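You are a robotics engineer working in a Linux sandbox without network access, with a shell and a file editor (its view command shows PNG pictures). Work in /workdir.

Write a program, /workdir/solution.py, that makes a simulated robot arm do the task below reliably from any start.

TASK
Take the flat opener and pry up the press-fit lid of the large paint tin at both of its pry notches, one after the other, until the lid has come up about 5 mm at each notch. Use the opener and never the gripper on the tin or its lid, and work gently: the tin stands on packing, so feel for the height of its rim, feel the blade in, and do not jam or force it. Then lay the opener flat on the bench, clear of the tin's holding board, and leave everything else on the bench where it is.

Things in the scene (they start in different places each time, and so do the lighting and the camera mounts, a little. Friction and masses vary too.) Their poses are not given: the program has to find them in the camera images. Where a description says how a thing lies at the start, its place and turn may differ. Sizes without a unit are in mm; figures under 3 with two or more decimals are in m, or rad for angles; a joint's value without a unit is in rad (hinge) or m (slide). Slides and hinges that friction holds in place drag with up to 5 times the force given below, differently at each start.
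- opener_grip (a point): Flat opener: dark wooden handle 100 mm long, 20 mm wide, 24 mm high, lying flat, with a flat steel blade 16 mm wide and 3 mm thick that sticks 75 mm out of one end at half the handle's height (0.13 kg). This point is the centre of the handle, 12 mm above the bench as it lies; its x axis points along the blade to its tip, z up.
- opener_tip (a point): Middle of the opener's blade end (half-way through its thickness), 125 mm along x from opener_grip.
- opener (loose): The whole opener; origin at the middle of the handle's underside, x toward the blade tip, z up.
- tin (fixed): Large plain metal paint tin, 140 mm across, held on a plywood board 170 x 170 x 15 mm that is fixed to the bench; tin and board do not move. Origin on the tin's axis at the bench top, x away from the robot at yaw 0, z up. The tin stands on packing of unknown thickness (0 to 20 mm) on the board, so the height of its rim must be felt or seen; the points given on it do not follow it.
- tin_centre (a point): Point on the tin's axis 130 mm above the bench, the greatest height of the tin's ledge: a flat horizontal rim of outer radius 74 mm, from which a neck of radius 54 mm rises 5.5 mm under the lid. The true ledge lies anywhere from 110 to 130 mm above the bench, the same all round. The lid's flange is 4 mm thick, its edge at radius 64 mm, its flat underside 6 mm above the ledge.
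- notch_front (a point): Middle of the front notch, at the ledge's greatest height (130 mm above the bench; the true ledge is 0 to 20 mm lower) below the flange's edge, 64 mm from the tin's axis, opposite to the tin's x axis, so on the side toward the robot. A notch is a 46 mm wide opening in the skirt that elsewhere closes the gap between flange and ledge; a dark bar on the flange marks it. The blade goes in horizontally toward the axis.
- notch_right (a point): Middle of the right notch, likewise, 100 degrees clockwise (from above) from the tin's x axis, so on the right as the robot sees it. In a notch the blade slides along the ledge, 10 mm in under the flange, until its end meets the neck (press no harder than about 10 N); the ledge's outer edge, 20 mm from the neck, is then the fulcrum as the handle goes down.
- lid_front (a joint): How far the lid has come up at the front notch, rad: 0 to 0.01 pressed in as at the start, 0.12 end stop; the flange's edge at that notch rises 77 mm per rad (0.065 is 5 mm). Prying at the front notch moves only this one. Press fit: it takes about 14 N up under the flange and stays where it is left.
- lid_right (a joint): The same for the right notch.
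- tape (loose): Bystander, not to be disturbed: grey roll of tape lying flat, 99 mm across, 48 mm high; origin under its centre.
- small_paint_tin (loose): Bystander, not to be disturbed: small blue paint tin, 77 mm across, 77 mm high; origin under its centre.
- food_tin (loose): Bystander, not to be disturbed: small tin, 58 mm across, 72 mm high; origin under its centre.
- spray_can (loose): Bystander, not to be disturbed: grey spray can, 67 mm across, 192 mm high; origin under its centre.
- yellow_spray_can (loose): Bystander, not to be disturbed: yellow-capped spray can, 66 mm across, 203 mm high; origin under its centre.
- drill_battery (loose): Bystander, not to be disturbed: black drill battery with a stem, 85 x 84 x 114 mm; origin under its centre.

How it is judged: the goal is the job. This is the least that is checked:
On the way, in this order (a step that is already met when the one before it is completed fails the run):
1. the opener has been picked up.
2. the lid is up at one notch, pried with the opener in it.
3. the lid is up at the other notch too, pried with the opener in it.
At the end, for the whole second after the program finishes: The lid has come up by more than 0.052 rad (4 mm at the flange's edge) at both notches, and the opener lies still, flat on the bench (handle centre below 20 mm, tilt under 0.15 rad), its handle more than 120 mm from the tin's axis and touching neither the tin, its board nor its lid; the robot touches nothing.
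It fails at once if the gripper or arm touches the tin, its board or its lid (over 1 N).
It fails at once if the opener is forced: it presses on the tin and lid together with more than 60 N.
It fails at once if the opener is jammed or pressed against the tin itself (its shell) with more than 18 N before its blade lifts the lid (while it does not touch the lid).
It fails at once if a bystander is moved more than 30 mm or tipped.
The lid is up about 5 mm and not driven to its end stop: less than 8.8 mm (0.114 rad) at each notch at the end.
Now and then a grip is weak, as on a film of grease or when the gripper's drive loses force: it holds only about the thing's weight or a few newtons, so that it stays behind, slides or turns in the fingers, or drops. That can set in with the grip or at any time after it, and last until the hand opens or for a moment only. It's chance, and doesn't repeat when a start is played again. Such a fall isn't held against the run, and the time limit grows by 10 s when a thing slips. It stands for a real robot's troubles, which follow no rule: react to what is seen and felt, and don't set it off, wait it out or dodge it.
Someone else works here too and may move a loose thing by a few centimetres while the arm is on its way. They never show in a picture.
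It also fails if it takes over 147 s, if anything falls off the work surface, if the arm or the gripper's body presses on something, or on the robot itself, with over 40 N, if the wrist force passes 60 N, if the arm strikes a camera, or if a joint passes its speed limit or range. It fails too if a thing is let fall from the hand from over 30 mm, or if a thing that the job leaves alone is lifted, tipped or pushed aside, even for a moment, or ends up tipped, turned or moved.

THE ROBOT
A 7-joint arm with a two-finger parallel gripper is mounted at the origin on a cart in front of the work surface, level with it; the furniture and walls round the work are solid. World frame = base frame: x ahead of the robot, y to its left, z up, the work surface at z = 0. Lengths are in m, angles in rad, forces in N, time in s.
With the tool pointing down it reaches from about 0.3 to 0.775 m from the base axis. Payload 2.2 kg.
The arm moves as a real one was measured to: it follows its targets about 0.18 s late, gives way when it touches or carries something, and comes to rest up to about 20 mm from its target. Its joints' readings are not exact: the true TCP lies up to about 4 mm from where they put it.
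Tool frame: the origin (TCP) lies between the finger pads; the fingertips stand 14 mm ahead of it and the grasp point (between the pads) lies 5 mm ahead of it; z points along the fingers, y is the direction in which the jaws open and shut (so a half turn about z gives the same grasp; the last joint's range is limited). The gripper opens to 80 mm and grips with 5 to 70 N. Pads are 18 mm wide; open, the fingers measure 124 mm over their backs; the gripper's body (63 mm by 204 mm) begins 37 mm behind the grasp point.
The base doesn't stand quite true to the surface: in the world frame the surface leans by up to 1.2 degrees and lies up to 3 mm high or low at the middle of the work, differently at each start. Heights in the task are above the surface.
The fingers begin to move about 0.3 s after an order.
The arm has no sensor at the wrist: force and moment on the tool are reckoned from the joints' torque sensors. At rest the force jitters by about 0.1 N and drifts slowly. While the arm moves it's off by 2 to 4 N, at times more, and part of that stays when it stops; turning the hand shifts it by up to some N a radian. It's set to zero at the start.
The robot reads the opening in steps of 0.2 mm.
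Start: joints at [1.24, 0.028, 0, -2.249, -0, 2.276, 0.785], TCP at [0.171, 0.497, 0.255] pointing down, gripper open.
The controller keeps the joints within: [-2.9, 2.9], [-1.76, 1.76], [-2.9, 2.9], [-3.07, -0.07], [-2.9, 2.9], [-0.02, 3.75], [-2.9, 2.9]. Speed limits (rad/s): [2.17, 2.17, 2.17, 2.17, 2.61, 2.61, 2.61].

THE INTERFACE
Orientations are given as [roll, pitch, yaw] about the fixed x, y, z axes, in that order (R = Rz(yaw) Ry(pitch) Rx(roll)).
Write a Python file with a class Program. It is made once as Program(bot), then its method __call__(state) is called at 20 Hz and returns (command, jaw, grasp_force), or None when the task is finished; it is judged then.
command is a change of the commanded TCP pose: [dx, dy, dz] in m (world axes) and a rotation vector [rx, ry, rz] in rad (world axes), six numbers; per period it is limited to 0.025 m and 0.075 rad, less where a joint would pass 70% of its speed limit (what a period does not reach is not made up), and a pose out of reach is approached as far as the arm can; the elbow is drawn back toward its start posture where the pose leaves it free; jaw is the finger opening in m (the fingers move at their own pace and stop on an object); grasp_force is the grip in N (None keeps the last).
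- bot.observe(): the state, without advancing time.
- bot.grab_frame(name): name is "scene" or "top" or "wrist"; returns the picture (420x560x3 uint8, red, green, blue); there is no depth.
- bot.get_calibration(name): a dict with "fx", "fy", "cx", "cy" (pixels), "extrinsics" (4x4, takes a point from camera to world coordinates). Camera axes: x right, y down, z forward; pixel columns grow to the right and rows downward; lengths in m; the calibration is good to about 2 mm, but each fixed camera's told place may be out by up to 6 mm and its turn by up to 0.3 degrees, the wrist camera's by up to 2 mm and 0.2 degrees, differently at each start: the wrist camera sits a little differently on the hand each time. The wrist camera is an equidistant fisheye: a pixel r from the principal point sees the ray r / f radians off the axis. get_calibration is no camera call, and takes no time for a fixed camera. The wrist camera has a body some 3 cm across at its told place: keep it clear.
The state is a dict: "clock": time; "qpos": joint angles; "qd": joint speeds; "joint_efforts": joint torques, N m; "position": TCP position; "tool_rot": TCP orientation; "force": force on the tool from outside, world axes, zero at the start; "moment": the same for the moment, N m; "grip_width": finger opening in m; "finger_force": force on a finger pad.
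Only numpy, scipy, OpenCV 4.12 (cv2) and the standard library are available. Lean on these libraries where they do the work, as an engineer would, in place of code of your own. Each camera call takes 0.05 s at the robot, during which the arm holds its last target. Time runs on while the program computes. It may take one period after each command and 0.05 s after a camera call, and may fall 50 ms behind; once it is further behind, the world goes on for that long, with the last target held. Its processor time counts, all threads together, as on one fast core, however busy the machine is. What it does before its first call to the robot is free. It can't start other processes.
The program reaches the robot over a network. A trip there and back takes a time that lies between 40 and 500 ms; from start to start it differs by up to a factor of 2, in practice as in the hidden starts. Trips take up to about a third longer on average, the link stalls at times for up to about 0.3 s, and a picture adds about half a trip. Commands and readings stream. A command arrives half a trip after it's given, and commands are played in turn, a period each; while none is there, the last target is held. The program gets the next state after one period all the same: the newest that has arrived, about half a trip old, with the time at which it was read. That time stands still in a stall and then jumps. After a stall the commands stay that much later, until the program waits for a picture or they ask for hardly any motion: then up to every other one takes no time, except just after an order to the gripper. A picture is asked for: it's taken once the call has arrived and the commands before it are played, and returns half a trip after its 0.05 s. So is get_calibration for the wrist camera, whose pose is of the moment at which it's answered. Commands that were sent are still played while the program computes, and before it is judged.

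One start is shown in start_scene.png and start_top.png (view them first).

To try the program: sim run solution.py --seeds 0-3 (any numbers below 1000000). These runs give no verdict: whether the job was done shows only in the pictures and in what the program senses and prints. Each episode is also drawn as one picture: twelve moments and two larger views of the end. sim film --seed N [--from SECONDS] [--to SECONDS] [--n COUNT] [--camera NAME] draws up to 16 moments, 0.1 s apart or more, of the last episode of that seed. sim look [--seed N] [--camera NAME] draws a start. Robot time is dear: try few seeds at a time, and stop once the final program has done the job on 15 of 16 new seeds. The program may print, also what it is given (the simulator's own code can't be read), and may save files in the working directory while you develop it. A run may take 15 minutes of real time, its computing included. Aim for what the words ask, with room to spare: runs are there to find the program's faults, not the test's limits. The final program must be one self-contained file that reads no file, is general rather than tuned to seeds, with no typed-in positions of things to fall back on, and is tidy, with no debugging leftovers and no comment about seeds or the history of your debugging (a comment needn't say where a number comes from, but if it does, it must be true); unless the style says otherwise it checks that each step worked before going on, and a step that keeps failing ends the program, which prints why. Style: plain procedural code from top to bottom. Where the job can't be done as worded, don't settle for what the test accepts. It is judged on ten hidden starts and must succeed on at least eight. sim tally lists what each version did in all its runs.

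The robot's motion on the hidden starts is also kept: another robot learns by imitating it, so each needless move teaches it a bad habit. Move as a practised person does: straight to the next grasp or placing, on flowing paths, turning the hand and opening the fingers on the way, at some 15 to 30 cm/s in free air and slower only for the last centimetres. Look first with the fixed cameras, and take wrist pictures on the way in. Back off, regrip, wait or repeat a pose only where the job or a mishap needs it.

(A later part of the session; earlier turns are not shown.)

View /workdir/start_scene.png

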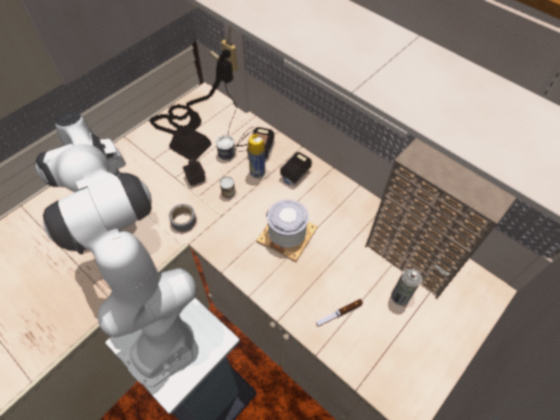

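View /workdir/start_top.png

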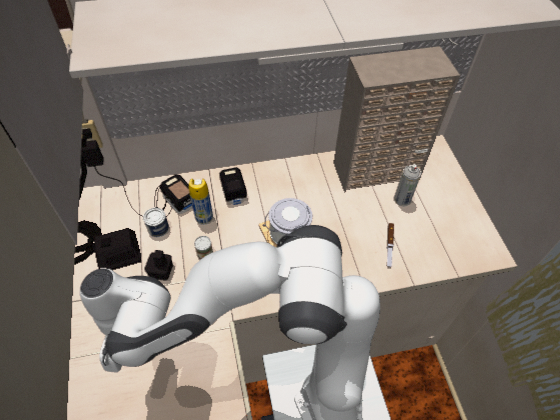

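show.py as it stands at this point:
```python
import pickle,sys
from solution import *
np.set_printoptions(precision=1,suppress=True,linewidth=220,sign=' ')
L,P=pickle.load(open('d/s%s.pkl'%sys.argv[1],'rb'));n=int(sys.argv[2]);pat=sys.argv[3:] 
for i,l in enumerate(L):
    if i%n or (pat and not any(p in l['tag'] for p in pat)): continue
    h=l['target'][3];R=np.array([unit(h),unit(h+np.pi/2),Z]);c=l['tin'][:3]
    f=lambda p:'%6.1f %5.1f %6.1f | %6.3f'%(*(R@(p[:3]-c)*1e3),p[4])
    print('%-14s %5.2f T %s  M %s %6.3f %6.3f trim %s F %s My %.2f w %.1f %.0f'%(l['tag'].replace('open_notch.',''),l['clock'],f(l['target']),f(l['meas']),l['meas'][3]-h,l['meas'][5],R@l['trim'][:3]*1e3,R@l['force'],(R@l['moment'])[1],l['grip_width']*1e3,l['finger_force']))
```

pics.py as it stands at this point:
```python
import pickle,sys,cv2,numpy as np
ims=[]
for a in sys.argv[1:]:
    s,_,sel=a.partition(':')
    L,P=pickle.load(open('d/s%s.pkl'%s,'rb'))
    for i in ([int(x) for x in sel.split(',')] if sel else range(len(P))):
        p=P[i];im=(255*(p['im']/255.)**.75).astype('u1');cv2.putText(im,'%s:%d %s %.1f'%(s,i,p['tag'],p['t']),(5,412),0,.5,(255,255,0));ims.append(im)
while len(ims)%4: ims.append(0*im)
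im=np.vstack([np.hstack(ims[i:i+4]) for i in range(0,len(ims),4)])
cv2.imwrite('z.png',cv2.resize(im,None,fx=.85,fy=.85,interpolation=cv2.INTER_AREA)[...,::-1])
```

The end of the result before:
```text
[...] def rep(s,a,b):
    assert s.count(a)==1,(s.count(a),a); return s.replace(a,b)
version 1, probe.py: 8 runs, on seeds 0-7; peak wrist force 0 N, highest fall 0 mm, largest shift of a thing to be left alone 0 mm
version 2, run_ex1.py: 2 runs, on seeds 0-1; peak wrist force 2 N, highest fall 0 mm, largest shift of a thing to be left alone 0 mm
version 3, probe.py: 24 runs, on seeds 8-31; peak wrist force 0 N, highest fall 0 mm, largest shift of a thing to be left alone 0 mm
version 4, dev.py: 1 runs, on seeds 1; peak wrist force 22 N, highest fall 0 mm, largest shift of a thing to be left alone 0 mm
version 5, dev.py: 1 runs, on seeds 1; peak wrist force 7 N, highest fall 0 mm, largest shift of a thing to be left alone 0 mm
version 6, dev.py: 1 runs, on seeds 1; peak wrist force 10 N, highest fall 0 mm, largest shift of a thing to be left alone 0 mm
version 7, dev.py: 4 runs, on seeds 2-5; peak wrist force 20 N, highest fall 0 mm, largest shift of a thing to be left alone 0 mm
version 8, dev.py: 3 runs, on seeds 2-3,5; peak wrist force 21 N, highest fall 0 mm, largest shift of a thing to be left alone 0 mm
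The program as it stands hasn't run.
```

```bash
cd /workdir && cat last.txt; python3 show.py 3 3 insert pry withdraw
```

```bash
cd /workdir && python3 pics.py 3 && nproc
```

View /workdir/z.png

```text
seed 2: ran (53.19 s, 0.44 s of it while the program computed)
  peaks (forces smoothed over 0.04 s; joint_speed as a share of its limit): {'wrist_N': 19.86, 'joint_speed': 0.71}; upsets: ['opener was moved 19 mm at 5.1 s']
  printed:
    DBG right [ 0.4  1.  -4.7] [0.4 2.5 1.1] 1.1 lift 1.9 felt 2.9 depth 21.3 pitch 0.42 extra 1.0
    DBG right [-0.5  0.1 -3.5] [-0.4  3.3  0.4] 1.1 lift 4.9 felt 5.0 depth 20.9 pitch 0.58 extra 7.0
    DBG front [ 1.5 -1.2 84.4] [-0.4  3.  -0.1] -0.6 lift 5.0 felt -1.9 depth 20.1 pitch 0.45 extra 14.9
    Done. The lid is up by 4.9 mm (right), 5.0 mm (front)
    done at 44.3 lag 9
    after right [ 5.3  0.3 -2.7] 0.0052021620399354
    after front [ 0.1  2.4 -0.5] 0.005792187343337122
    key 1.4244
seed 3: ran (59.14 s, 0.45 s of it while the program computed)
  peaks (forces smoothed over 0.04 s; joint_speed as a share of its limit): {'wrist_N': 17.37, 'joint_speed': 0.53}; upsets: ['opener was moved 25 mm at 5.6 s']
  printed:
    DBG right [ 0.3 -0.2 19.2] [-0.3  0.6  0.6] 1.8 lift 3.1 felt 3.9 depth 20.4 pitch 0.46 extra 5.5
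    DBG right [ 0.  -0.4 25.1] [-0.2  0.   0.4] 1.8 lift None felt 5.2 depth 20.7 pitch 0.57 extra 15.4
    DBG front [-0.4 -2.4 41. ] [-0.   4.1  0.9] 0.4 lift 2.8 felt 4.5 depth 23.4 pitch 0.40 extra 0.0
    DBG front [ 1.  -0.7 52.9] [-0.1  4.8  0.9] 0.4 lift 6.2 felt 4.7 depth 24.5 pitch 0.49 extra 0.0
    Done. The lid is up by 5.2 mm (right), 6.2 mm (front)
    done at 50.5 lag 14
    after right [ 1.4  5.1 -0.7] 0.005751840833506916
    after front [-0.2  2.6  0.8] 0.004287905805690745
    key 1.4203
seed 5: ran (74.51 s, 0.45 s of it while the program computed)
  peaks (forces smoothed over 0.04 s; joint_speed as a share of its limit): {'wrist_N': 20.63, 'joint_speed': 0.54}
  printed:
    DBG right [-2.1 -2.1 -2.7] [-0.8  2.5  0.6] 0.8 lift 2.3 felt 3.5 depth 20.8 pitch 0.43 extra 4.9
    DBG right [ 0.  -1.1 27.2] [-1.3  3.3  0.7] 0.8 lift 4.6 felt 5.3 depth 21.2 pitch 0.57 extra 12.4
    DBG right [-0.  -0.4 16.5] [-1.3  3.2  0.7] 0.8 lift 4.6 felt 5.2 depth 21.2 pitch 0.57 extra 16.0
    At 27.2 s: the lid does not come up.
    DBG right [-2.3 -2.  -8.6] [-0.9  2.3  0.9] 0.4 lift 4.4 felt 4.9 depth 25.3 pitch 0.40 extra 0.0
    DBG right [-2.3 -2.  -7.7] [-0.9  2.3  1. ] 0.4 lift 4.4 felt 4.9 depth 25.3 pitch 0.40 extra 4.0
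    DBG right [-1.8 -1.7 -4.8] [-0.9  2.3  1. ] 0.4 lift 4.7 felt 6.0 depth 25.4 pitch 0.44 extra 0.0
    DBG front [ 0.6  0.3 18.3] [-1.   4.6  0.7] -0.8 lift 3.2 felt 3.8 depth 20.5 pitch 0.44 extra 4.3
    DBG front [  1.2  -3.4 122. ] [-1.4  5.6  0.9] -0.8 lift 6.4 felt -0.6 depth 20.5 pitch 0.55 extra 13.5
    Done. The lid is up by 4.7 mm (right), 6.4 mm (front)
    done at 65.6 lag 12
    after right [ 3.1  5.7 -2.8] 0.004830520715819804
    after front [-0.1  2.6  0.4] 0.006632646638722101
    key 1.4180
seed 2 drawn, picture: /workdir/pics/film_44_2.png
seed 3 drawn, picture: /workdir/pics/film_44_3.png
seed 5 drawn, picture: /workdir/pics/film_44_5.png
3 run
insert.glide   14.28 T  -58.8   3.0   44.5 |  0.091  M  -51.4   5.7   39.2 |  0.121 -0.000  0.014 trim [-0.8 -0.4  1.4] F [ 0.9  0.7 -3.3] My 0.05 w 19.5 70
insert.glide   14.44 T  -68.2   1.4   36.4 |  0.031  M  -51.4   6.0   39.2 |  0.121 -0.007  0.014 trim [-0.7 -0.4  1.4] F [ 0.9  0.6 -3.3] My 0.05 w 19.5 69
insert.glide   14.58 T  -72.7   0.3   26.2 | -0.018  M  -51.3   6.3   39.2 |  0.121 -0.012  0.014 trim [-0.6 -0.3  1.4] F [ 0.9  0.7 -3.3] My 0.04 w 19.5 69
insert.glide   14.71 T  -70.3   0.0   19.4 | -0.030  M  -51.3   6.4   39.2 |  0.121 -0.014  0.014 trim [-0.5 -0.3  1.4] F [ 1.   0.8 -3.3] My 0.05 w 19.5 70
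insert.feel    14.84 T  -69.5   0.0   16.9 | -0.030  M  -51.3   6.4   39.2 |  0.121 -0.014  0.014 trim [-0.6 -0.3  1.4] F [ 0.9  0.8 -3.4] My 0.05 w 19.5 69
insert.feel    14.93 T  -69.5   0.0   12.4 | -0.030  M  -51.4   6.2   39.3 |  0.120 -0.014  0.014 trim [-0.9 -0.5  1.4] F [ 1.   1.  -3.7] My 0.04 w 19.5 70
insert.feel    15.20 T  -69.5   0.0    7.9 | -0.030  M  -63.1   5.1   35.9 |  0.057 -0.005  0.013 trim [-0.9 -0.5  1.4] F [ 0.5  1.1 -2.1] My -0.05 w 19.5 70
insert.feel    15.32 T  -69.5   0.0    3.7 | -0.030  M  -68.3   3.8   29.4 |  0.015 -0.002  0.012 trim [-1.  -0.6  1.4] F [ 1.1  1.7 -1.7] My -0.16 w 19.5 70
insert.feel    15.44 T  -69.5   0.0    0.7 | -0.030  M  -68.4   1.9   22.0 | -0.007  0.001  0.012 trim [-1.2 -0.7  1.4] F [-1.5  1.3 -2.7] My -0.06 w 19.5 70
insert.feel    15.62 T  -69.5   0.0   -1.6 | -0.030  M  -66.6   1.0   16.5 | -0.016  0.003  0.012 trim [-1.4 -0.8  1.4] F [-1.2  0.5 -2.2] My -0.10 w 19.5 69
insert.feel    15.78 T  -69.5   0.0   -3.4 | -0.030  M  -65.4   1.5   13.4 | -0.018  0.003  0.010 trim [-1.7 -0.9  1.4] F [-1.7 -1.  -1.9] My -0.10 w 19.5 69
insert.feel    15.92 T  -69.5   0.0   -4.8 | -0.030  M  -65.5   2.0   10.2 | -0.018  0.004  0.009 trim [-2.1 -1.1  1.4] F [-1.5 -0.5 -1.4] My -0.12 w 19.5 69
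insert.feel    16.04 T  -69.5   0.0   -6.0 | -0.030  M  -66.0   2.2    6.4 | -0.019  0.003  0.008 trim [-2.4 -1.3  1.4] F [-1.8 -0.  -1.8] My -0.10 w 19.5 70
insert.feel    16.19 T  -69.5   0.0   -7.2 | -0.030  M  -66.2   2.2    1.8 | -0.019  0.003  0.007 trim [-2.8 -1.5  1.4] F [-1.7  0.7 -0.5] My -0.21 w 19.5 69
insert.feel    16.38 T  -69.5   0.0   -8.4 | -0.030  M  -66.4   1.5    0.9 | -0.020  0.003  0.004 trim [-3.2 -1.8  1.4] F [-1.3  1.6  1.9] My -0.39 w 19.5 69
insert.feel    16.54 T  -68.9   0.0   -9.2 | -0.030  M  -66.4   1.2    0.8 | -0.021  0.004  0.002 trim [-3.4 -1.9  1.4] F [-1.   2.1  1.9] My -0.44 w 19.5 69
insert.feel    16.67 T  -67.2   0.0   -9.2 | -0.030  M  -66.5   1.1    0.6 | -0.021  0.004  0.001 trim [-3.4 -2.1  1.4] F [-0.8  2.3  2.5] My -0.52 w 19.5 69
insert.feel    16.83 T  -65.5   0.0   -9.2 | -0.030  M  -66.6   0.9    0.4 | -0.022  0.004 -0.000 trim [-3.4 -2.2  1.4] F [-0.7  2.7  2.8] My -0.57 w 19.5 69
insert.feel    16.93 T  -63.8  -0.0   -9.2 | -0.030  M  -66.6   0.8    0.2 | -0.022  0.004 -0.001 trim [-3.4 -2.3  1.4] F [-0.4  2.8  3.3] My -0.63 w 19.5 69
insert.feel    17.03 T  -62.0   0.0   -9.2 | -0.030  M  -66.7   0.7    0.1 | -0.023  0.004 -0.001 trim [-3.4 -2.4  1.4] F [-0.2  2.8  3.8] My -0.68 w 19.5 69
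insert.feel    17.29 T  -60.3  -0.0   -9.2 | -0.030  M  -66.7   0.5   -0.2 | -0.023  0.004 -0.002 trim [-3.4 -2.5  1.4] F [ 0.   2.5  4.9] My -0.79 w 19.5 69
insert.feel    17.43 T  -58.6  -0.0   -9.2 | -0.030  M  -66.8   0.1   -0.2 | -0.024  0.004 -0.003 trim [-3.4 -2.5  1.4] F [-0.   3.4  4.9] My -0.71 w 19.5 69
insert.feel    17.59 T  -56.8  -0.0   -9.2 | -0.030  M  -66.8  -0.2   -0.3 | -0.026  0.004 -0.005 trim [-3.4 -2.5  1.4] F [-0.7  3.5  5.2] My -0.61 w 19.5 69
insert.feel    17.75 T  -55.1  -0.0   -9.2 | -0.030  M  -66.6  -0.8   -0.3 | -0.028  0.003 -0.007 trim [-3.4 -2.5  1.4] F [-1.4  3.   5.1] My -0.47 w 19.5 69
insert.feel    17.89 T  -53.4  -0.0   -9.2 | -0.030  M  -66.2  -1.7   -0.2 | -0.030  0.001 -0.009 trim [-3.4 -2.3  1.4] F [-1.7  2.3  4.6] My -0.35 w 19.5 69
insert.feel    18.05 T  -51.8  -0.0   -9.2 | -0.030  M  -65.0  -2.8   -0.2 | -0.032 -0.001 -0.011 trim [-3.4 -2.   1.4] F [-2.7  2.4  4.4] My -0.26 w 19.5 69
insert.feel    18.20 T  -50.5   0.0   -9.2 | -0.030  M  -63.4  -3.7   -0.2 | -0.033 -0.003 -0.012 trim [-3.4 -1.5  1.4] F [-3.7  1.4  4.8] My -0.19 w 19.5 69
insert.feel    18.29 T  -49.3  -0.0   -9.2 | -0.030  M  -62.4  -4.0   -0.1 | -0.033 -0.003 -0.012 trim [-3.4 -1.   1.4] F [-4.   1.   5.1] My -0.18 w 19.5 69
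insert.feel    18.47 T  -48.1  -0.0   -9.2 | -0.030  M  -60.3  -4.3   -0.1 | -0.034 -0.004 -0.012 trim [-3.4 -0.4  1.4] F [-4.8  0.5  4.5] My -0.10 w 19.5 69
insert.feel    18.60 T  -46.9  -0.0   -9.2 | -0.030  M  -58.8  -4.4   -0.0 | -0.034 -0.004 -0.012 trim [-3.4  0.2  1.4] F [-4.8  0.2  4.5] My -0.08 w 19.5 70
insert.feel    18.75 T  -45.7  -0.0   -9.2 | -0.030  M  -57.1  -4.4    0.0 | -0.035 -0.004 -0.011 trim [-3.4  0.8  1.4] F [-4.4  0.1  4.2] My -0.10 w 19.5 70
insert.feel    18.89 T  -44.5  -0.0   -9.2 | -0.030  M  -55.6  -4.2    0.1 | -0.035 -0.005 -0.011 trim [-3.4  1.4  1.4] F [-4.1 -0.2  4.3] My -0.11 w 19.5 70
insert.feel    19.04 T  -43.3  -0.0   -9.2 | -0.030  M  -54.2  -4.0    0.1 | -0.034 -0.004 -0.010 trim [-3.4  2.   1.4] F [-4.2 -0.3  4.1] My -0.08 w 19.5 70
insert.feel    19.19 T  -42.1  -0.0   -9.2 | -0.030  M  -52.9  -3.6    0.1 | -0.034 -0.004 -0.010 trim [-3.4  2.5  1.4] F [-4.2 -0.   4.1] My -0.07 w 19.5 70
insert.feel    19.38 T  -40.9  -0.0   -9.2 | -0.030  M  -52.3  -3.4    0.2 | -0.034 -0.005 -0.009 trim [-3.4  3.   1.4] F [-5.1 -0.6  4.3] My 0.12 w 19.5 70
pry            19.52 T  -44.7  -1.5   -7.4 | -0.024  M  -52.2  -3.3    0.2 | -0.035 -0.005 -0.009 trim [-3.4  3.1  1.4] F [-5.6 -0.9  4.2] My 0.22 w 19.5 70
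pry            19.64 T  -47.9  -2.6   -5.7 |  0.000  M  -52.2  -3.3    0.2 | -0.035 -0.006 -0.009 trim [-3.4  3.1  1.4] F [-6.1 -1.1  4.1] My 0.33 w 19.5 70
pry            19.78 T  -49.3  -3.0   -4.6 |  0.040  M  -52.2  -3.2    0.2 | -0.036 -0.007 -0.009 trim [-3.4  3.1  1.4] F [-6.6 -1.6  4. ] My 0.45 w 19.5 70
pry            19.93 T  -50.0  -3.2   -3.8 |  0.082  M  -52.1  -3.2    0.2 | -0.036 -0.008 -0.009 trim [-3.4  3.1  1.4] F [-6.7 -2.1  4.1] My 0.53 w 19.5 70
pry            20.12 T  -50.3  -3.3   -3.3 |  0.124  M  -52.1  -3.0    0.2 | -0.037 -0.008 -0.009 trim [-3.4  3.1  1.4] F [-7.3 -2.3  3.9] My 0.70 w 19.5 70
pry            20.26 T  -49.4  -3.3   -2.8 |  0.166  M  -52.1  -2.9    0.2 | -0.037 -0.009 -0.008 trim [-3.4  3.1  1.4] F [-7.2 -2.2  3.9] My 0.66 w 19.5 70
pry            20.44 T  -47.6  -3.3   -2.4 |  0.208  M  -52.3  -2.9    0.4 | -0.036 -0.010 -0.009 trim [-3.4  3.1  1.4] F [-4.2 -1.3  3.5] My 0.15 w 19.5 70
pry            20.54 T  -45.4  -3.4   -2.0 |  0.250  M  -52.4  -2.5    1.0 | -0.021 -0.011 -0.007 trim [-3.4  3.1  1.4] F [-3.1 -1.2  2.3] My -0.02 w 19.5 70
pry            20.69 T  -43.1  -3.4   -1.6 |  0.292  M  -52.5  -2.0    1.4 |  0.019 -0.011 -0.001 trim [-3.4  3.1  1.4] F [-1.3 -0.4  4. ] My -0.38 w 19.5 70
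pry            20.85 T  -40.8  -3.4   -1.2 |  0.331  M  -52.7  -1.9    2.1 |  0.063 -0.010  0.003 trim [-3.4  3.1  1.4] F [-1.1  0.4  3.7] My -0.38 w 19.5 70
pry            21.02 T  -38.8  -3.4   -0.7 |  0.362  M  -52.8  -1.8    2.8 |  0.110 -0.009  0.007 trim [-3.4  3.1  1.4] F [-0.4 -0.5  3.6] My -0.38 w 19.5 70
pry            21.18 T  -37.4  -3.4   -0.3 |  0.388  M  -52.9  -1.7    3.5 |  0.155 -0.009  0.009 trim [-3.4  3.1  1.4] F [-1.7  0.9  4.7] My -0.20 w 19.5 70
pry            21.34 T  -37.0  -3.4    0.0 |  0.409  M  -53.1  -1.6    4.5 |  0.200 -0.008  0.011 trim [-3.4  3.1  1.4] F [-2.7  0.9  5.8] My 0.16 w 19.5 70
pry            21.42 T  -36.4  -3.4    0.3 |  0.425  M  -53.2  -1.6    4.9 |  0.219 -0.008  0.011 trim [-3.4  3.1  1.4] F [-4.4  0.2  5.4] My 0.39 w 19.5 70
pry            21.58 T  -35.7  -3.4    0.5 |  0.438  M  -53.3  -1.5    5.4 |  0.265 -0.008  0.011 trim [-3.4  3.1  1.4] F [-5.2  0.8  5.5] My 0.56 w 19.5 70
pry            21.76 T  -35.0  -3.4    0.7 |  0.449  M  -53.5  -1.3    5.9 |  0.310 -0.008  0.010 trim [-3.4  3.1  1.4] F [-6.   0.6  6.4] My 0.67 w 19.5 70
pry            21.94 T  -34.2  -3.4    0.9 |  0.457  M  -53.6  -1.3    6.4 |  0.349 -0.008  0.008 trim [-3.4  3.1  1.4] F [-6.8  0.4  7.1] My 0.80 w 19.5 70
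pry            22.08 T  -33.4  -3.4    1.0 |  0.464  M  -53.8  -1.2    6.7 |  0.372 -0.007  0.007 trim [-3.4  3.1  1.4] F [-6.7  0.2  5.9] My 0.89 w 19.5 70
pry            22.23 T  -32.7  -3.4    1.1 |  0.469  M  -53.9  -1.1    7.0 |  0.392 -0.007  0.006 trim [-3.4  3.1  1.4] F [-7.5  0.6  6.4] My 0.93 w 19.5 70
pry.look       22.39 T  -32.4  -3.4    1.1 |  0.471  M  -53.9  -1.1    7.2 |  0.410 -0.006  0.004 trim [-3.2  2.9  1.4] F [-7.4  0.6  6.9] My 0.94 w 19.5 70
pry.look       22.54 T  -32.4  -3.4    1.1 |  0.471  M  -54.0  -1.0    7.4 |  0.424 -0.005  0.002 trim [-2.8  2.6  1.4] F [-7.9  1.   6.9] My 1.00 w 19.5 70
pry            23.65 T  -30.2  -3.4    1.2 |  0.477  M  -54.0  -1.1    7.8 |  0.456 -0.004 -0.005 trim [-2.7  2.5  1.4] F [-10.1   1.1   6.3] My 1.41 w 19.5 69
pry            23.79 T  -28.4  -3.4    1.6 |  0.498  M  -54.0  -1.1    7.8 |  0.456 -0.004 -0.005 trim [-2.7  2.5  1.4] F [-10.1   1.2   6.2] My 1.41 w 19.5 69
pry            23.96 T  -27.4  -3.4    1.9 |  0.518  M  -54.0  -1.1    7.8 |  0.456 -0.004 -0.005 trim [-2.7  2.5  1.4] F [-10.1   1.2   6.3] My 1.41 w 19.5 69
pry            24.11 T  -26.6  -3.4    2.1 |  0.534  M  -54.0  -1.1    7.8 |  0.456 -0.004 -0.005 trim [-2.7  2.5  1.4] F [-10.1   1.2   6.3] My 1.41 w 19.5 69
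pry            24.26 T  -26.0  -3.4    2.4 |  0.547  M  -54.0  -1.1    7.8 |  0.456 -0.004 -0.005 trim [-2.7  2.5  1.4] F [-10.1   1.2   6.3] My 1.41 w 19.5 69
pry            24.41 T  -25.4  -3.4    2.5 |  0.557  M  -54.0  -1.2    7.8 |  0.457 -0.006 -0.005 trim [-2.7  2.5  1.4] F [-10.5   1.4   6.3] My 1.51 w 19.5 69
pry            24.56 T  -24.8  -3.4    2.7 |  0.565  M  -53.8  -0.9    7.7 |  0.467 -0.005 -0.008 trim [-2.7  2.5  1.4] F [-12.   -0.4   6.4] My 1.70 w 19.5 70
pry            24.68 T  -24.3  -3.4    2.8 |  0.572  M  -54.0  -0.9    7.9 |  0.483 -0.006 -0.010 trim [-2.7  2.5  1.4] F [-11.9  -0.5   6.2] My 1.70 w 19.5 70
pry            24.80 T  -23.7  -3.4    2.9 |  0.577  M  -54.0  -0.9    8.0 |  0.500 -0.006 -0.009 trim [-2.7  2.5  1.4] F [-12.7   0.2   5.8] My 1.73 w 19.5 70
pry.look       25.01 T  -23.5  -3.4    2.9 |  0.579  M  -54.2  -0.8    8.3 |  0.523 -0.005 -0.008 trim [-2.5  2.3  1.4] F [-12.5   0.5   6. ] My 1.75 w 19.5 70
pry.look       25.12 T  -23.5  -3.4    2.9 |  0.579  M  -54.2  -0.8    8.4 |  0.533 -0.005 -0.008 trim [-2.2  2.   1.4] F [-12.2   0.7   6. ] My 1.73 w 19.5 70
withdraw.glide 26.18 T  -27.8  -2.9    4.0 |  0.578  M  -54.3  -1.5    8.9 |  0.565 -0.006 -0.009 trim [-1.9  1.8  1.4] F [-14.8   1.    4.7] My 2.17 w 19.5 70
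withdraw.glide 26.36 T  -43.2  -1.6    6.8 |  0.545  M  -54.3  -1.5    8.9 |  0.565 -0.006 -0.009 trim [-1.7  1.6  1.4] F [-14.8   1.    4.7] My 2.17 w 19.5 70
withdraw.glide 26.52 T  -53.8  -0.7    7.4 |  0.481  M  -54.3  -1.5    8.9 |  0.565 -0.006 -0.009 trim [-1.5  1.4  1.4] F [-14.8   1.    4.7] My 2.17 w 19.5 70
withdraw.glide 26.66 T  -59.8  -0.4    6.9 |  0.416  M  -54.3  -1.5    8.9 |  0.565 -0.006 -0.009 trim [-1.3  1.2  1.4] F [-14.8   1.    4.8] My 2.17 w 19.5 70
withdraw.glide 26.82 T  -64.1  -0.2    6.1 |  0.352  M  -54.4  -1.4    8.9 |  0.565 -0.006 -0.009 trim [-1.2  1.1  1.4] F [-13.4   0.8   5.2] My 1.87 w 19.5 70
withdraw.glide 26.96 T  -67.6  -0.1    5.3 |  0.288  M  -54.9  -1.6    9.4 |  0.565 -0.006 -0.010 trim [-1.1  1.   1.4] F [-9.   1.5  4. ] My 1.39 w 19.5 70
withdraw.glide 27.11 T  -70.6  -0.0    4.4 |  0.224  M  -55.9  -1.1    9.9 |  0.556 -0.000 -0.010 trim [-0.9  0.9  1.4] F [-2.6 -1.   0.2] My 0.88 w 19.5 70
withdraw.glide 27.26 T  -73.5  -0.0    3.8 |  0.159  M  -57.3  -0.7    8.6 |  0.516  0.006  0.002 trim [-0.8  0.8  1.4] F [-1.   1.8 -1.2] My 0.61 w 19.5 70
withdraw.glide 27.40 T  -75.3  -0.0    3.4 |  0.118  M  -59.4  -1.6    6.7 |  0.454  0.008  0.006 trim [-0.7  0.7  1.4] F [-0.5  1.9 -2.3] My 0.60 w 19.5 70
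withdraw.glide 27.57 T  -76.1  -0.0    3.3 |  0.101  M  -62.3  -1.5    4.7 |  0.380  0.009  0.009 trim [-0.6  0.6  1.4] F [ 1.1  2.3 -4.1] My 0.52 w 19.5 70
insert.glide   30.85 T  -59.3   0.9   45.3 |  0.093  M  -57.7   4.3   46.1 |  0.122 -0.003  0.012 trim [-0.1 -0.1  1.4] F [ 0.2 -3.3 -1.4] My -0.02 w 19.5 70
insert.glide   31.00 T  -68.3   0.4   37.0 |  0.033  M  -57.7   4.4   46.1 |  0.122 -0.005  0.012 trim [-0.1 -0.1  1.4] F [ 0.3 -3.3 -1.4] My -0.02 w 19.5 70
insert.glide   31.12 T  -72.8   0.1   26.5 | -0.017  M  -57.7   4.5   46.1 |  0.122 -0.008  0.012 trim [-0.1 -0.1  1.4] F [ 0.2 -3.2 -1.4] My -0.03 w 19.5 70
insert.glide   31.30 T  -70.4   0.0   19.5 | -0.030  M  -57.7   4.6   46.1 |  0.122 -0.008  0.012 trim [-0.1 -0.1  1.4] F [ 0.3 -3.2 -1.4] My -0.03 w 19.5 70
insert.feel    31.45 T  -69.5  -0.0   16.9 | -0.030  M  -57.7   4.6   46.0 |  0.121 -0.007  0.011 trim [-0.  -0.2  1.4] F [ 0.6 -3.3 -1.3] My -0.07 w 19.5 70
insert.feel    31.55 T  -69.5  -0.0   12.4 | -0.030  M  -59.1   5.0   44.7 |  0.113 -0.004  0.007 trim [-0.  -0.4  1.4] F [ 1.  -2.7 -1.7] My -0.11 w 19.5 70
insert.feel    31.67 T  -69.5  -0.0    7.9 | -0.030  M  -64.3   5.9   40.0 |  0.079  0.001  0.006 trim [-0.  -0.5  1.4] F [ 0.3 -3.  -2.6] My -0.06 w 19.5 70
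insert.feel    31.90 T  -69.5  -0.0    3.8 | -0.030  M  -73.2   4.4   29.1 |  0.007  0.003  0.007 trim [ 0.  -0.6  1.4] F [ 0.4 -2.7 -2.1] My -0.17 w 19.5 70
insert.feel    32.05 T  -69.5  -0.0    0.7 | -0.030  M  -72.6   3.0   21.5 | -0.013  0.003  0.007 trim [ 0.1 -0.8  1.4] F [ 0.7 -1.7 -2.4] My -0.26 w 19.5 70
insert.feel    32.20 T  -69.5  -0.0   -1.5 | -0.030  M  -71.3   2.3   15.2 | -0.023  0.003  0.008 trim [ 0.2 -1.   1.4] F [ 0.3 -1.4 -3.1] My -0.25 w 19.5 70
insert.feel    32.33 T  -69.5  -0.0   -3.0 | -0.030  M  -72.0   2.4   10.9 | -0.030  0.002  0.009 trim [ 0.4 -1.3  1.4] F [-1.1 -1.9 -3.6] My -0.13 w 19.5 70
insert.feel    32.42 T  -69.5  -0.0   -4.2 | -0.030  M  -72.3   2.5    8.9 | -0.032  0.003  0.010 trim [ 0.7 -1.5  1.4] F [-1.1 -1.8 -2.5] My -0.17 w 19.5 70
insert.feel    32.65 T  -69.5  -0.0   -5.4 | -0.030  M  -71.8   2.0    3.2 | -0.032  0.002  0.006 trim [ 0.9 -1.7  1.4] F [-2.2 -2.  -2.6] My -0.10 w 19.5 70
insert.feel    32.80 T  -69.5  -0.0   -6.6 | -0.030  M  -71.2   1.8    0.4 | -0.030  0.003  0.005 trim [ 1.1 -1.9  1.4] F [-2.6 -2.1  0.9] My -0.22 w 19.5 70
insert.feel    32.96 T  -69.5  -0.0   -7.8 | -0.030  M  -70.4   1.5    0.7 | -0.027  0.003  0.003 trim [ 1.3 -2.1  1.4] F [-2.1 -1.9  0.3] My -0.20 w 19.5 70
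insert.feel    33.11 T  -67.2  -0.0   -7.8 | -0.030  M  -70.1   1.3    0.4 | -0.026  0.003  0.002 trim [ 1.3 -2.3  1.4] F [-2.1 -1.5  1.4] My -0.25 w 19.5 70
insert.feel    33.23 T  -65.1  -0.0   -7.8 | -0.030  M  -69.8   1.2    0.3 | -0.025  0.003  0.001 trim [ 1.3 -2.4  1.4] F [-2.2 -1.4  1.5] My -0.24 w 19.5 70
insert.feel    33.39 T  -63.0  -0.0   -7.8 | -0.030  M  -69.4   1.0    0.1 | -0.023  0.003 -0.000 trim [ 1.3 -2.6  1.4] F [-2.5 -1.7  2.1] My -0.24 w 19.5 70
insert.feel    33.51 T  -60.9  -0.0   -7.8 | -0.030  M  -69.0   0.8   -0.0 | -0.022  0.002 -0.001 trim [ 1.3 -2.7  1.4] F [-3.  -1.5  2.2] My -0.22 w 19.5 70
insert.feel    33.70 T  -58.9  -0.0   -7.8 | -0.030  M  -67.9   0.2   -0.1 | -0.021  0.002 -0.002 trim [ 1.3 -2.8  1.4] F [-3.1 -1.   2.2] My -0.20 w 19.5 70
insert.feel    33.82 T  -57.2  -0.0   -7.8 | -0.030  M  -66.6  -0.5   -0.0 | -0.020  0.002 -0.002 trim [ 1.3 -2.7  1.4] F [-3.  -1.1  1.6] My -0.19 w 19.5 70
insert.feel    33.95 T  -55.6   0.0   -7.8 | -0.030  M  -64.6  -1.1    0.0 | -0.019  0.001 -0.003 trim [ 1.3 -2.6  1.4] F [-2.9 -1.4  1.5] My -0.18 w 19.5 70
insert.feel    34.14 T  -54.4   0.0   -7.8 | -0.030  M  -61.1  -1.2    0.1 | -0.017  0.001 -0.004 trim [ 1.3 -2.5  1.4] F [-2.7 -1.5  1.6] My -0.21 w 19.5 70
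insert.feel    34.27 T  -53.2  -0.0   -7.8 | -0.030  M  -59.0  -1.2    0.1 | -0.015  0.002 -0.005 trim [ 1.3 -2.3  1.4] F [-2.3 -1.6  1.5] My -0.21 w 19.5 70
insert.feel    34.44 T  -52.0  -0.0   -7.8 | -0.030  M  -56.3  -1.5    0.2 | -0.014  0.002 -0.006 trim [ 1.3 -2.2  1.4] F [-2.4 -0.9  1.9] My -0.23 w 19.5 70
insert.feel    34.58 T  -50.8  -0.0   -7.8 | -0.030  M  -54.6  -1.8    0.2 | -0.013  0.002 -0.006 trim [ 1.3 -1.9  1.4] F [-2.  -1.1  1.2] My -0.22 w 19.5 70
insert.feel    34.71 T  -49.6  -0.0   -7.8 | -0.030  M  -53.6  -2.0    0.1 | -0.015  0.001 -0.006 trim [ 1.3 -1.7  1.4] F [-3.3 -1.   1.8] My 0.03 w 19.5 70
insert.feel    34.89 T  -48.4  -0.0   -7.8 | -0.030  M  -53.6  -2.0    0.1 | -0.018  0.001 -0.005 trim [ 1.3 -1.4  1.4] F [-3.3 -1.1  1.4] My 0.07 w 19.5 70
insert.feel    35.05 T  -47.2  -0.0   -7.8 | -0.030  M  -53.6  -2.1   -0.0 | -0.021  0.001 -0.004 trim [ 1.3 -1.1  1.4] F [-4.2 -1.1  1.6] My 0.23 w 19.5 70
pry            35.17 T  -49.7  -1.2   -6.3 | -0.018  M  -53.6  -2.1   -0.0 | -0.024  0.001 -0.003 trim [ 1.3 -1.1  1.4] F [-4.6 -1.1  1.7] My 0.31 w 19.5 70
pry            35.31 T  -50.8  -1.7   -5.2 |  0.012  M  -53.6  -2.1   -0.1 | -0.026  0.001 -0.002 trim [ 1.3 -1.1  1.4] F [-5.4 -1.1  2. ] My 0.43 w 19.5 70
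pry            35.49 T  -51.4  -1.9   -4.4 |  0.054  M  -53.5  -2.2   -0.2 | -0.030  0.000 -0.001 trim [ 1.3 -1.1  1.4] F [-6.2 -1.4  2.6] My 0.57 w 19.5 70
pry            35.65 T  -51.7  -2.0   -3.8 |  0.096  M  -53.5  -2.2   -0.2 | -0.033 -0.001 -0.000 trim [ 1.3 -1.1  1.4] F [-6.7 -1.7  2.6] My 0.69 w 19.5 70
pry            35.69 T  -51.6  -2.0   -3.3 |  0.138  M  -53.5  -2.2   -0.2 | -0.034 -0.001 -0.000 trim [ 1.3 -1.1  1.4] F [-6.7 -1.8  3. ] My 0.71 w 19.5 70
pry            35.91 T  -50.2  -2.1   -2.9 |  0.180  M  -53.5  -2.2   -0.3 | -0.036 -0.001  0.000 trim [ 1.3 -1.1  1.4] F [-6.6 -1.9  2.9] My 0.71 w 19.5 70
pry            36.11 T  -48.2  -2.1   -2.5 |  0.222  M  -53.5  -2.2    0.1 | -0.017 -0.004 -0.000 trim [ 1.3 -1.1  1.4] F [-5.1 -1.6  2.8] My 0.52 w 19.5 70
pry            36.26 T  -46.0  -2.1   -2.1 |  0.264  M  -53.4  -1.9    0.8 |  0.023 -0.005  0.001 trim [ 1.3 -1.1  1.4] F [-5.8 -0.4  3.9] My 0.54 w 19.5 70
pry            36.36 T  -43.7  -2.1   -1.7 |  0.304  M  -53.3  -1.8    1.3 |  0.053 -0.005  0.002 trim [ 1.3 -1.1  1.4] F [-5.3  0.8  4.3] My 0.46 w 19.5 70
pry            36.48 T  -41.6  -2.1   -1.3 |  0.337  M  -53.2  -1.8    2.0 |  0.090 -0.005  0.003 trim [ 1.3 -1.1  1.4] F [-4.9  0.8  5. ] My 0.37 w 19.5 70
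pry            36.69 T  -39.8  -2.1   -1.0 |  0.363  M  -53.2  -1.4    4.1 |  0.153 -0.007  0.006 trim [ 1.3 -1.1  1.4] F [-2.1 -1.2  1.1] My 0.21 w 19.5 70
pry            36.85 T  -38.6  -2.1   -0.6 |  0.382  M  -53.1  -1.1    5.1 |  0.200 -0.010  0.008 trim [ 1.3 -1.1  1.4] F [-3.9 -2.   0.7] My 0.56 w 19.5 70
pry            37.00 T  -38.1  -2.1   -0.4 |  0.396  M  -52.9  -1.0    5.4 |  0.241 -0.009  0.010 trim [ 1.3 -1.1  1.4] F [-7.1 -1.   5.3] My 1.03 w 19.5 70
pry            37.16 T  -38.0  -2.1   -0.2 |  0.406  M  -52.7  -1.0    5.9 |  0.282 -0.007  0.010 trim [ 1.3 -1.1  1.4] F [-7.8 -0.6  7.6] My 1.14 w 19.5 70
pry            37.31 T  -37.9  -2.1   -0.1 |  0.413  M  -52.6  -1.0    6.5 |  0.317 -0.004  0.006 trim [ 1.3 -1.1  1.4] F [-9.2 -0.1  9.1] My 1.20 w 19.5 70
pry.look       37.46 T  -37.9  -2.1   -0.1 |  0.415  M  -52.4  -1.0    7.0 |  0.344 -0.001  0.001 trim [ 1.2 -1.   1.4] F [-10.1  -0.    9.6] My 1.28 w 19.5 70
pry.look       37.52 T  -37.9  -2.1   -0.1 |  0.415  M  -52.3  -1.0    7.1 |  0.353  0.001 -0.001 trim [ 1.  -0.9  1.4] F [-10.    0.4  10. ] My 1.29 w 19.5 70
pry            38.70 T  -36.5  -2.1    0.0 |  0.421  M  -52.2  -0.8    8.2 |  0.397  0.005 -0.016 trim [ 1.  -0.9  1.4] F [-12.2  -0.2   9.8] My 1.39 w 19.5 70
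pry            38.88 T  -36.1  -2.1    0.4 |  0.440  M  -52.2  -0.8    8.2 |  0.397  0.005 -0.016 trim [ 1.  -0.9  1.4] F [-12.2  -0.2   9.8] My 1.39 w 19.5 70
pry            39.01 T  -36.7  -2.1    0.6 |  0.456  M  -52.2  -0.8    8.2 |  0.397  0.005 -0.016 trim [ 1.  -0.9  1.4] F [-12.2  -0.2   9.7] My 1.40 w 19.5 70
pry            39.12 T  -37.7  -2.1    0.9 |  0.470  M  -52.2  -0.8    8.2 |  0.397  0.005 -0.016 trim [ 1.  -0.9  1.4] F [-12.2  -0.2   9.8] My 1.39 w 19.5 70
pry            39.29 T  -38.2  -2.1    1.1 |  0.481  M  -52.2  -0.8    8.2 |  0.397  0.005 -0.016 trim [ 1.  -0.9  1.4] F [-12.2  -0.2   9.8] My 1.41 w 19.5 70
pry            39.40 T  -38.5  -2.1    1.2 |  0.490  M  -52.1  -0.8    8.1 |  0.398  0.004 -0.016 trim [ 1.  -0.9  1.4] F [-13.9  -0.1   9.8] My 1.70 w 19.5 70
pry            39.62 T  -38.6  -2.1    1.3 |  0.496  M  -51.5  -2.2    7.8 |  0.415  0.005 -0.016 trim [ 1.  -0.9  1.4] F [-14.5   1.4  11.8] My 1.52 w 19.5 70
pry.look       39.74 T  -38.6  -2.1    1.3 |  0.496  M  -51.2  -2.4    7.6 |  0.430  0.008 -0.019 trim [ 0.9 -0.8  1.4] F [-13.2   0.7  12.4] My 1.20 w 19.5 70
pry.look       39.90 T  -38.6  -2.1    1.3 |  0.496  M  -51.4  -2.3    8.3 |  0.450  0.005 -0.021 trim [ 0.8 -0.7  1.4] F [-12.8   0.3  11.9] My 1.07 w 19.5 70
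withdraw.glide 40.95 T  -44.0  -1.4    4.4 |  0.488  M  -51.1  -1.4    8.3 |  0.486  0.025 -0.031 trim [ 0.7 -0.6  1.4] F [-13.6  -1.6   9.7] My 1.25 w 19.5 70
withdraw.glide 41.10 T  -48.5  -1.0    6.2 |  0.468  M  -51.1  -1.4    8.3 |  0.486  0.025 -0.031 trim [ 0.6 -0.5  1.4] F [-13.6  -1.6   9.7] My 1.25 w 19.5 70
withdraw.glide 41.23 T  -50.9  -0.7    6.8 |  0.451  M  -51.1  -1.4    8.3 |  0.486  0.025 -0.031 trim [ 0.5 -0.5  1.4] F [-13.5  -1.5   9.7] My 1.25 w 19.5 70
withdraw.glide 41.41 T  -52.5  -0.6    7.0 |  0.438  M  -51.1  -1.4    8.3 |  0.486  0.025 -0.031 trim [ 0.5 -0.4  1.4] F [-13.5  -1.5   9.6] My 1.24 w 19.5 70
withdraw.glide 41.53 T  -53.7  -0.5    7.1 |  0.427  M  -51.1  -1.4    8.3 |  0.486  0.025 -0.031 trim [ 0.4 -0.4  1.4] F [-13.3  -1.4   9.7] My 1.20 w 19.5 70
withdraw.glide 41.69 T  -54.7  -0.5    7.1 |  0.418  M  -51.6  -1.6    8.9 |  0.488  0.016 -0.025 trim [ 0.4 -0.3  1.4] F [-9.4 -1.2  6.7] My 0.92 w 19.5 70
withdraw.glide 41.83 T  -55.5  -0.4    7.2 |  0.410  M  -52.1  -1.7    9.0 |  0.484  0.001 -0.014 trim [ 0.3 -0.3  1.4] F [-7.1 -3.3  4.2] My 0.87 w 19.5 70
withdraw.glide 42.02 T  -56.2  -0.4    7.1 |  0.402  M  -53.2  -1.6    9.0 |  0.466 -0.009 -0.001 trim [ 0.3 -0.3  1.4] F [-3.3 -3.8  0.5] My 0.62 w 19.5 70
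withdraw.glide 42.13 T  -56.8  -0.3    7.1 |  0.394  M  -53.6  -1.0    8.6 |  0.456 -0.010  0.002 trim [ 0.3 -0.2  1.4] F [-2.5 -4.5 -0.6] My 0.62 w 19.5 70
withdraw.glide 42.27 T  -57.5  -0.3    7.1 |  0.386  M  -53.9   0.0    8.3 |  0.445 -0.010  0.005 trim [ 0.2 -0.2  1.4] F [-2.8 -4.3 -1.9] My 0.68 w 19.5 70
withdraw.glide 42.47 T  -58.1  -0.3    7.0 |  0.379  M  -54.6   0.9    7.7 |  0.432 -0.009  0.006 trim [ 0.2 -0.2  1.4] F [-1.4 -3.4 -2.8] My 0.64 w 19.5 70
withdraw.glide 42.59 T  -58.8  -0.3    6.9 |  0.371  M  -55.1   1.1    7.4 |  0.424 -0.008  0.007 trim [ 0.2 -0.2  1.4] F [-0.6 -2.9 -2.8] My 0.60 w 19.5 70
withdraw.glide 42.73 T  -59.4  -0.2    6.8 |  0.361  M  -55.7   1.3    7.0 |  0.417 -0.008  0.007 trim [ 0.2 -0.1  1.4] F [-0.7 -2.7 -2.9] My 0.60 w 19.5 70
withdraw.glide 42.85 T  -60.2  -0.2    6.7 |  0.351  M  -56.4   1.5    6.6 |  0.410 -0.008  0.007 trim [ 0.1 -0.1  1.4] F [-0.3 -2.5 -3.5] My 0.62 w 19.5 70
withdraw.glide 43.05 T  -61.1  -0.2    6.6 |  0.339  M  -57.4   1.8    6.0 |  0.399 -0.008  0.008 trim [ 0.1 -0.1  1.4] F [-0.7 -2.7 -4.1] My 0.67 w 19.5 70
withdraw.glide 43.17 T  -62.1  -0.1    6.4 |  0.324  M  -58.0   2.0    5.7 |  0.393 -0.006  0.007 trim [ 0.1 -0.1  1.4] F [-0.3 -2.3 -3.7] My 0.61 w 19.5 70
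withdraw.glide 43.35 T  -63.5  -0.1    6.1 |  0.304  M  -58.8   2.6    5.3 |  0.383 -0.000  0.005 trim [ 0.1 -0.1  1.4] F [-0.6 -2.1 -3.5] My 0.59 w 19.5 70
withdraw.glide 43.49 T  -65.1  -0.1    5.7 |  0.278  M  -59.5   2.9    5.0 |  0.374  0.002  0.004 trim [ 0.1 -0.1  1.4] F [-0.5 -2.3 -3.2] My 0.56 w 19.5 70
withdraw.glide 43.65 T  -67.4  -0.0    5.1 |  0.242  M  -60.5   3.2    4.6 |  0.363  0.003  0.004 trim [ 0.1 -0.1  1.4] F [-0.9 -2.4 -3.5] My 0.57 w 19.5 70
withdraw.glide 43.80 T  -70.7  -0.0    4.3 |  0.188  M  -61.7   3.4    4.1 |  0.351  0.004  0.004 trim [ 0.1 -0.1  1.4] F [-1.3 -1.7 -3.7] My 0.56 w 19.5 70
withdraw.glide 43.97 T  -74.1  -0.0    3.6 |  0.132  M  -63.5   3.7    3.3 |  0.334  0.004  0.004 trim [ 0.1 -0.1  1.4] F [-0.7 -1.7 -3.3] My 0.49 w 19.5 70
withdraw.glide 44.11 T  -75.7  -0.0    3.3 |  0.107  M  -65.0   4.0    2.6 |  0.316  0.004  0.006 trim [ 0.1 -0.   1.4] F [-0.9 -1.1 -3.8] My 0.51 w 19.5 70
```

```text
4
```

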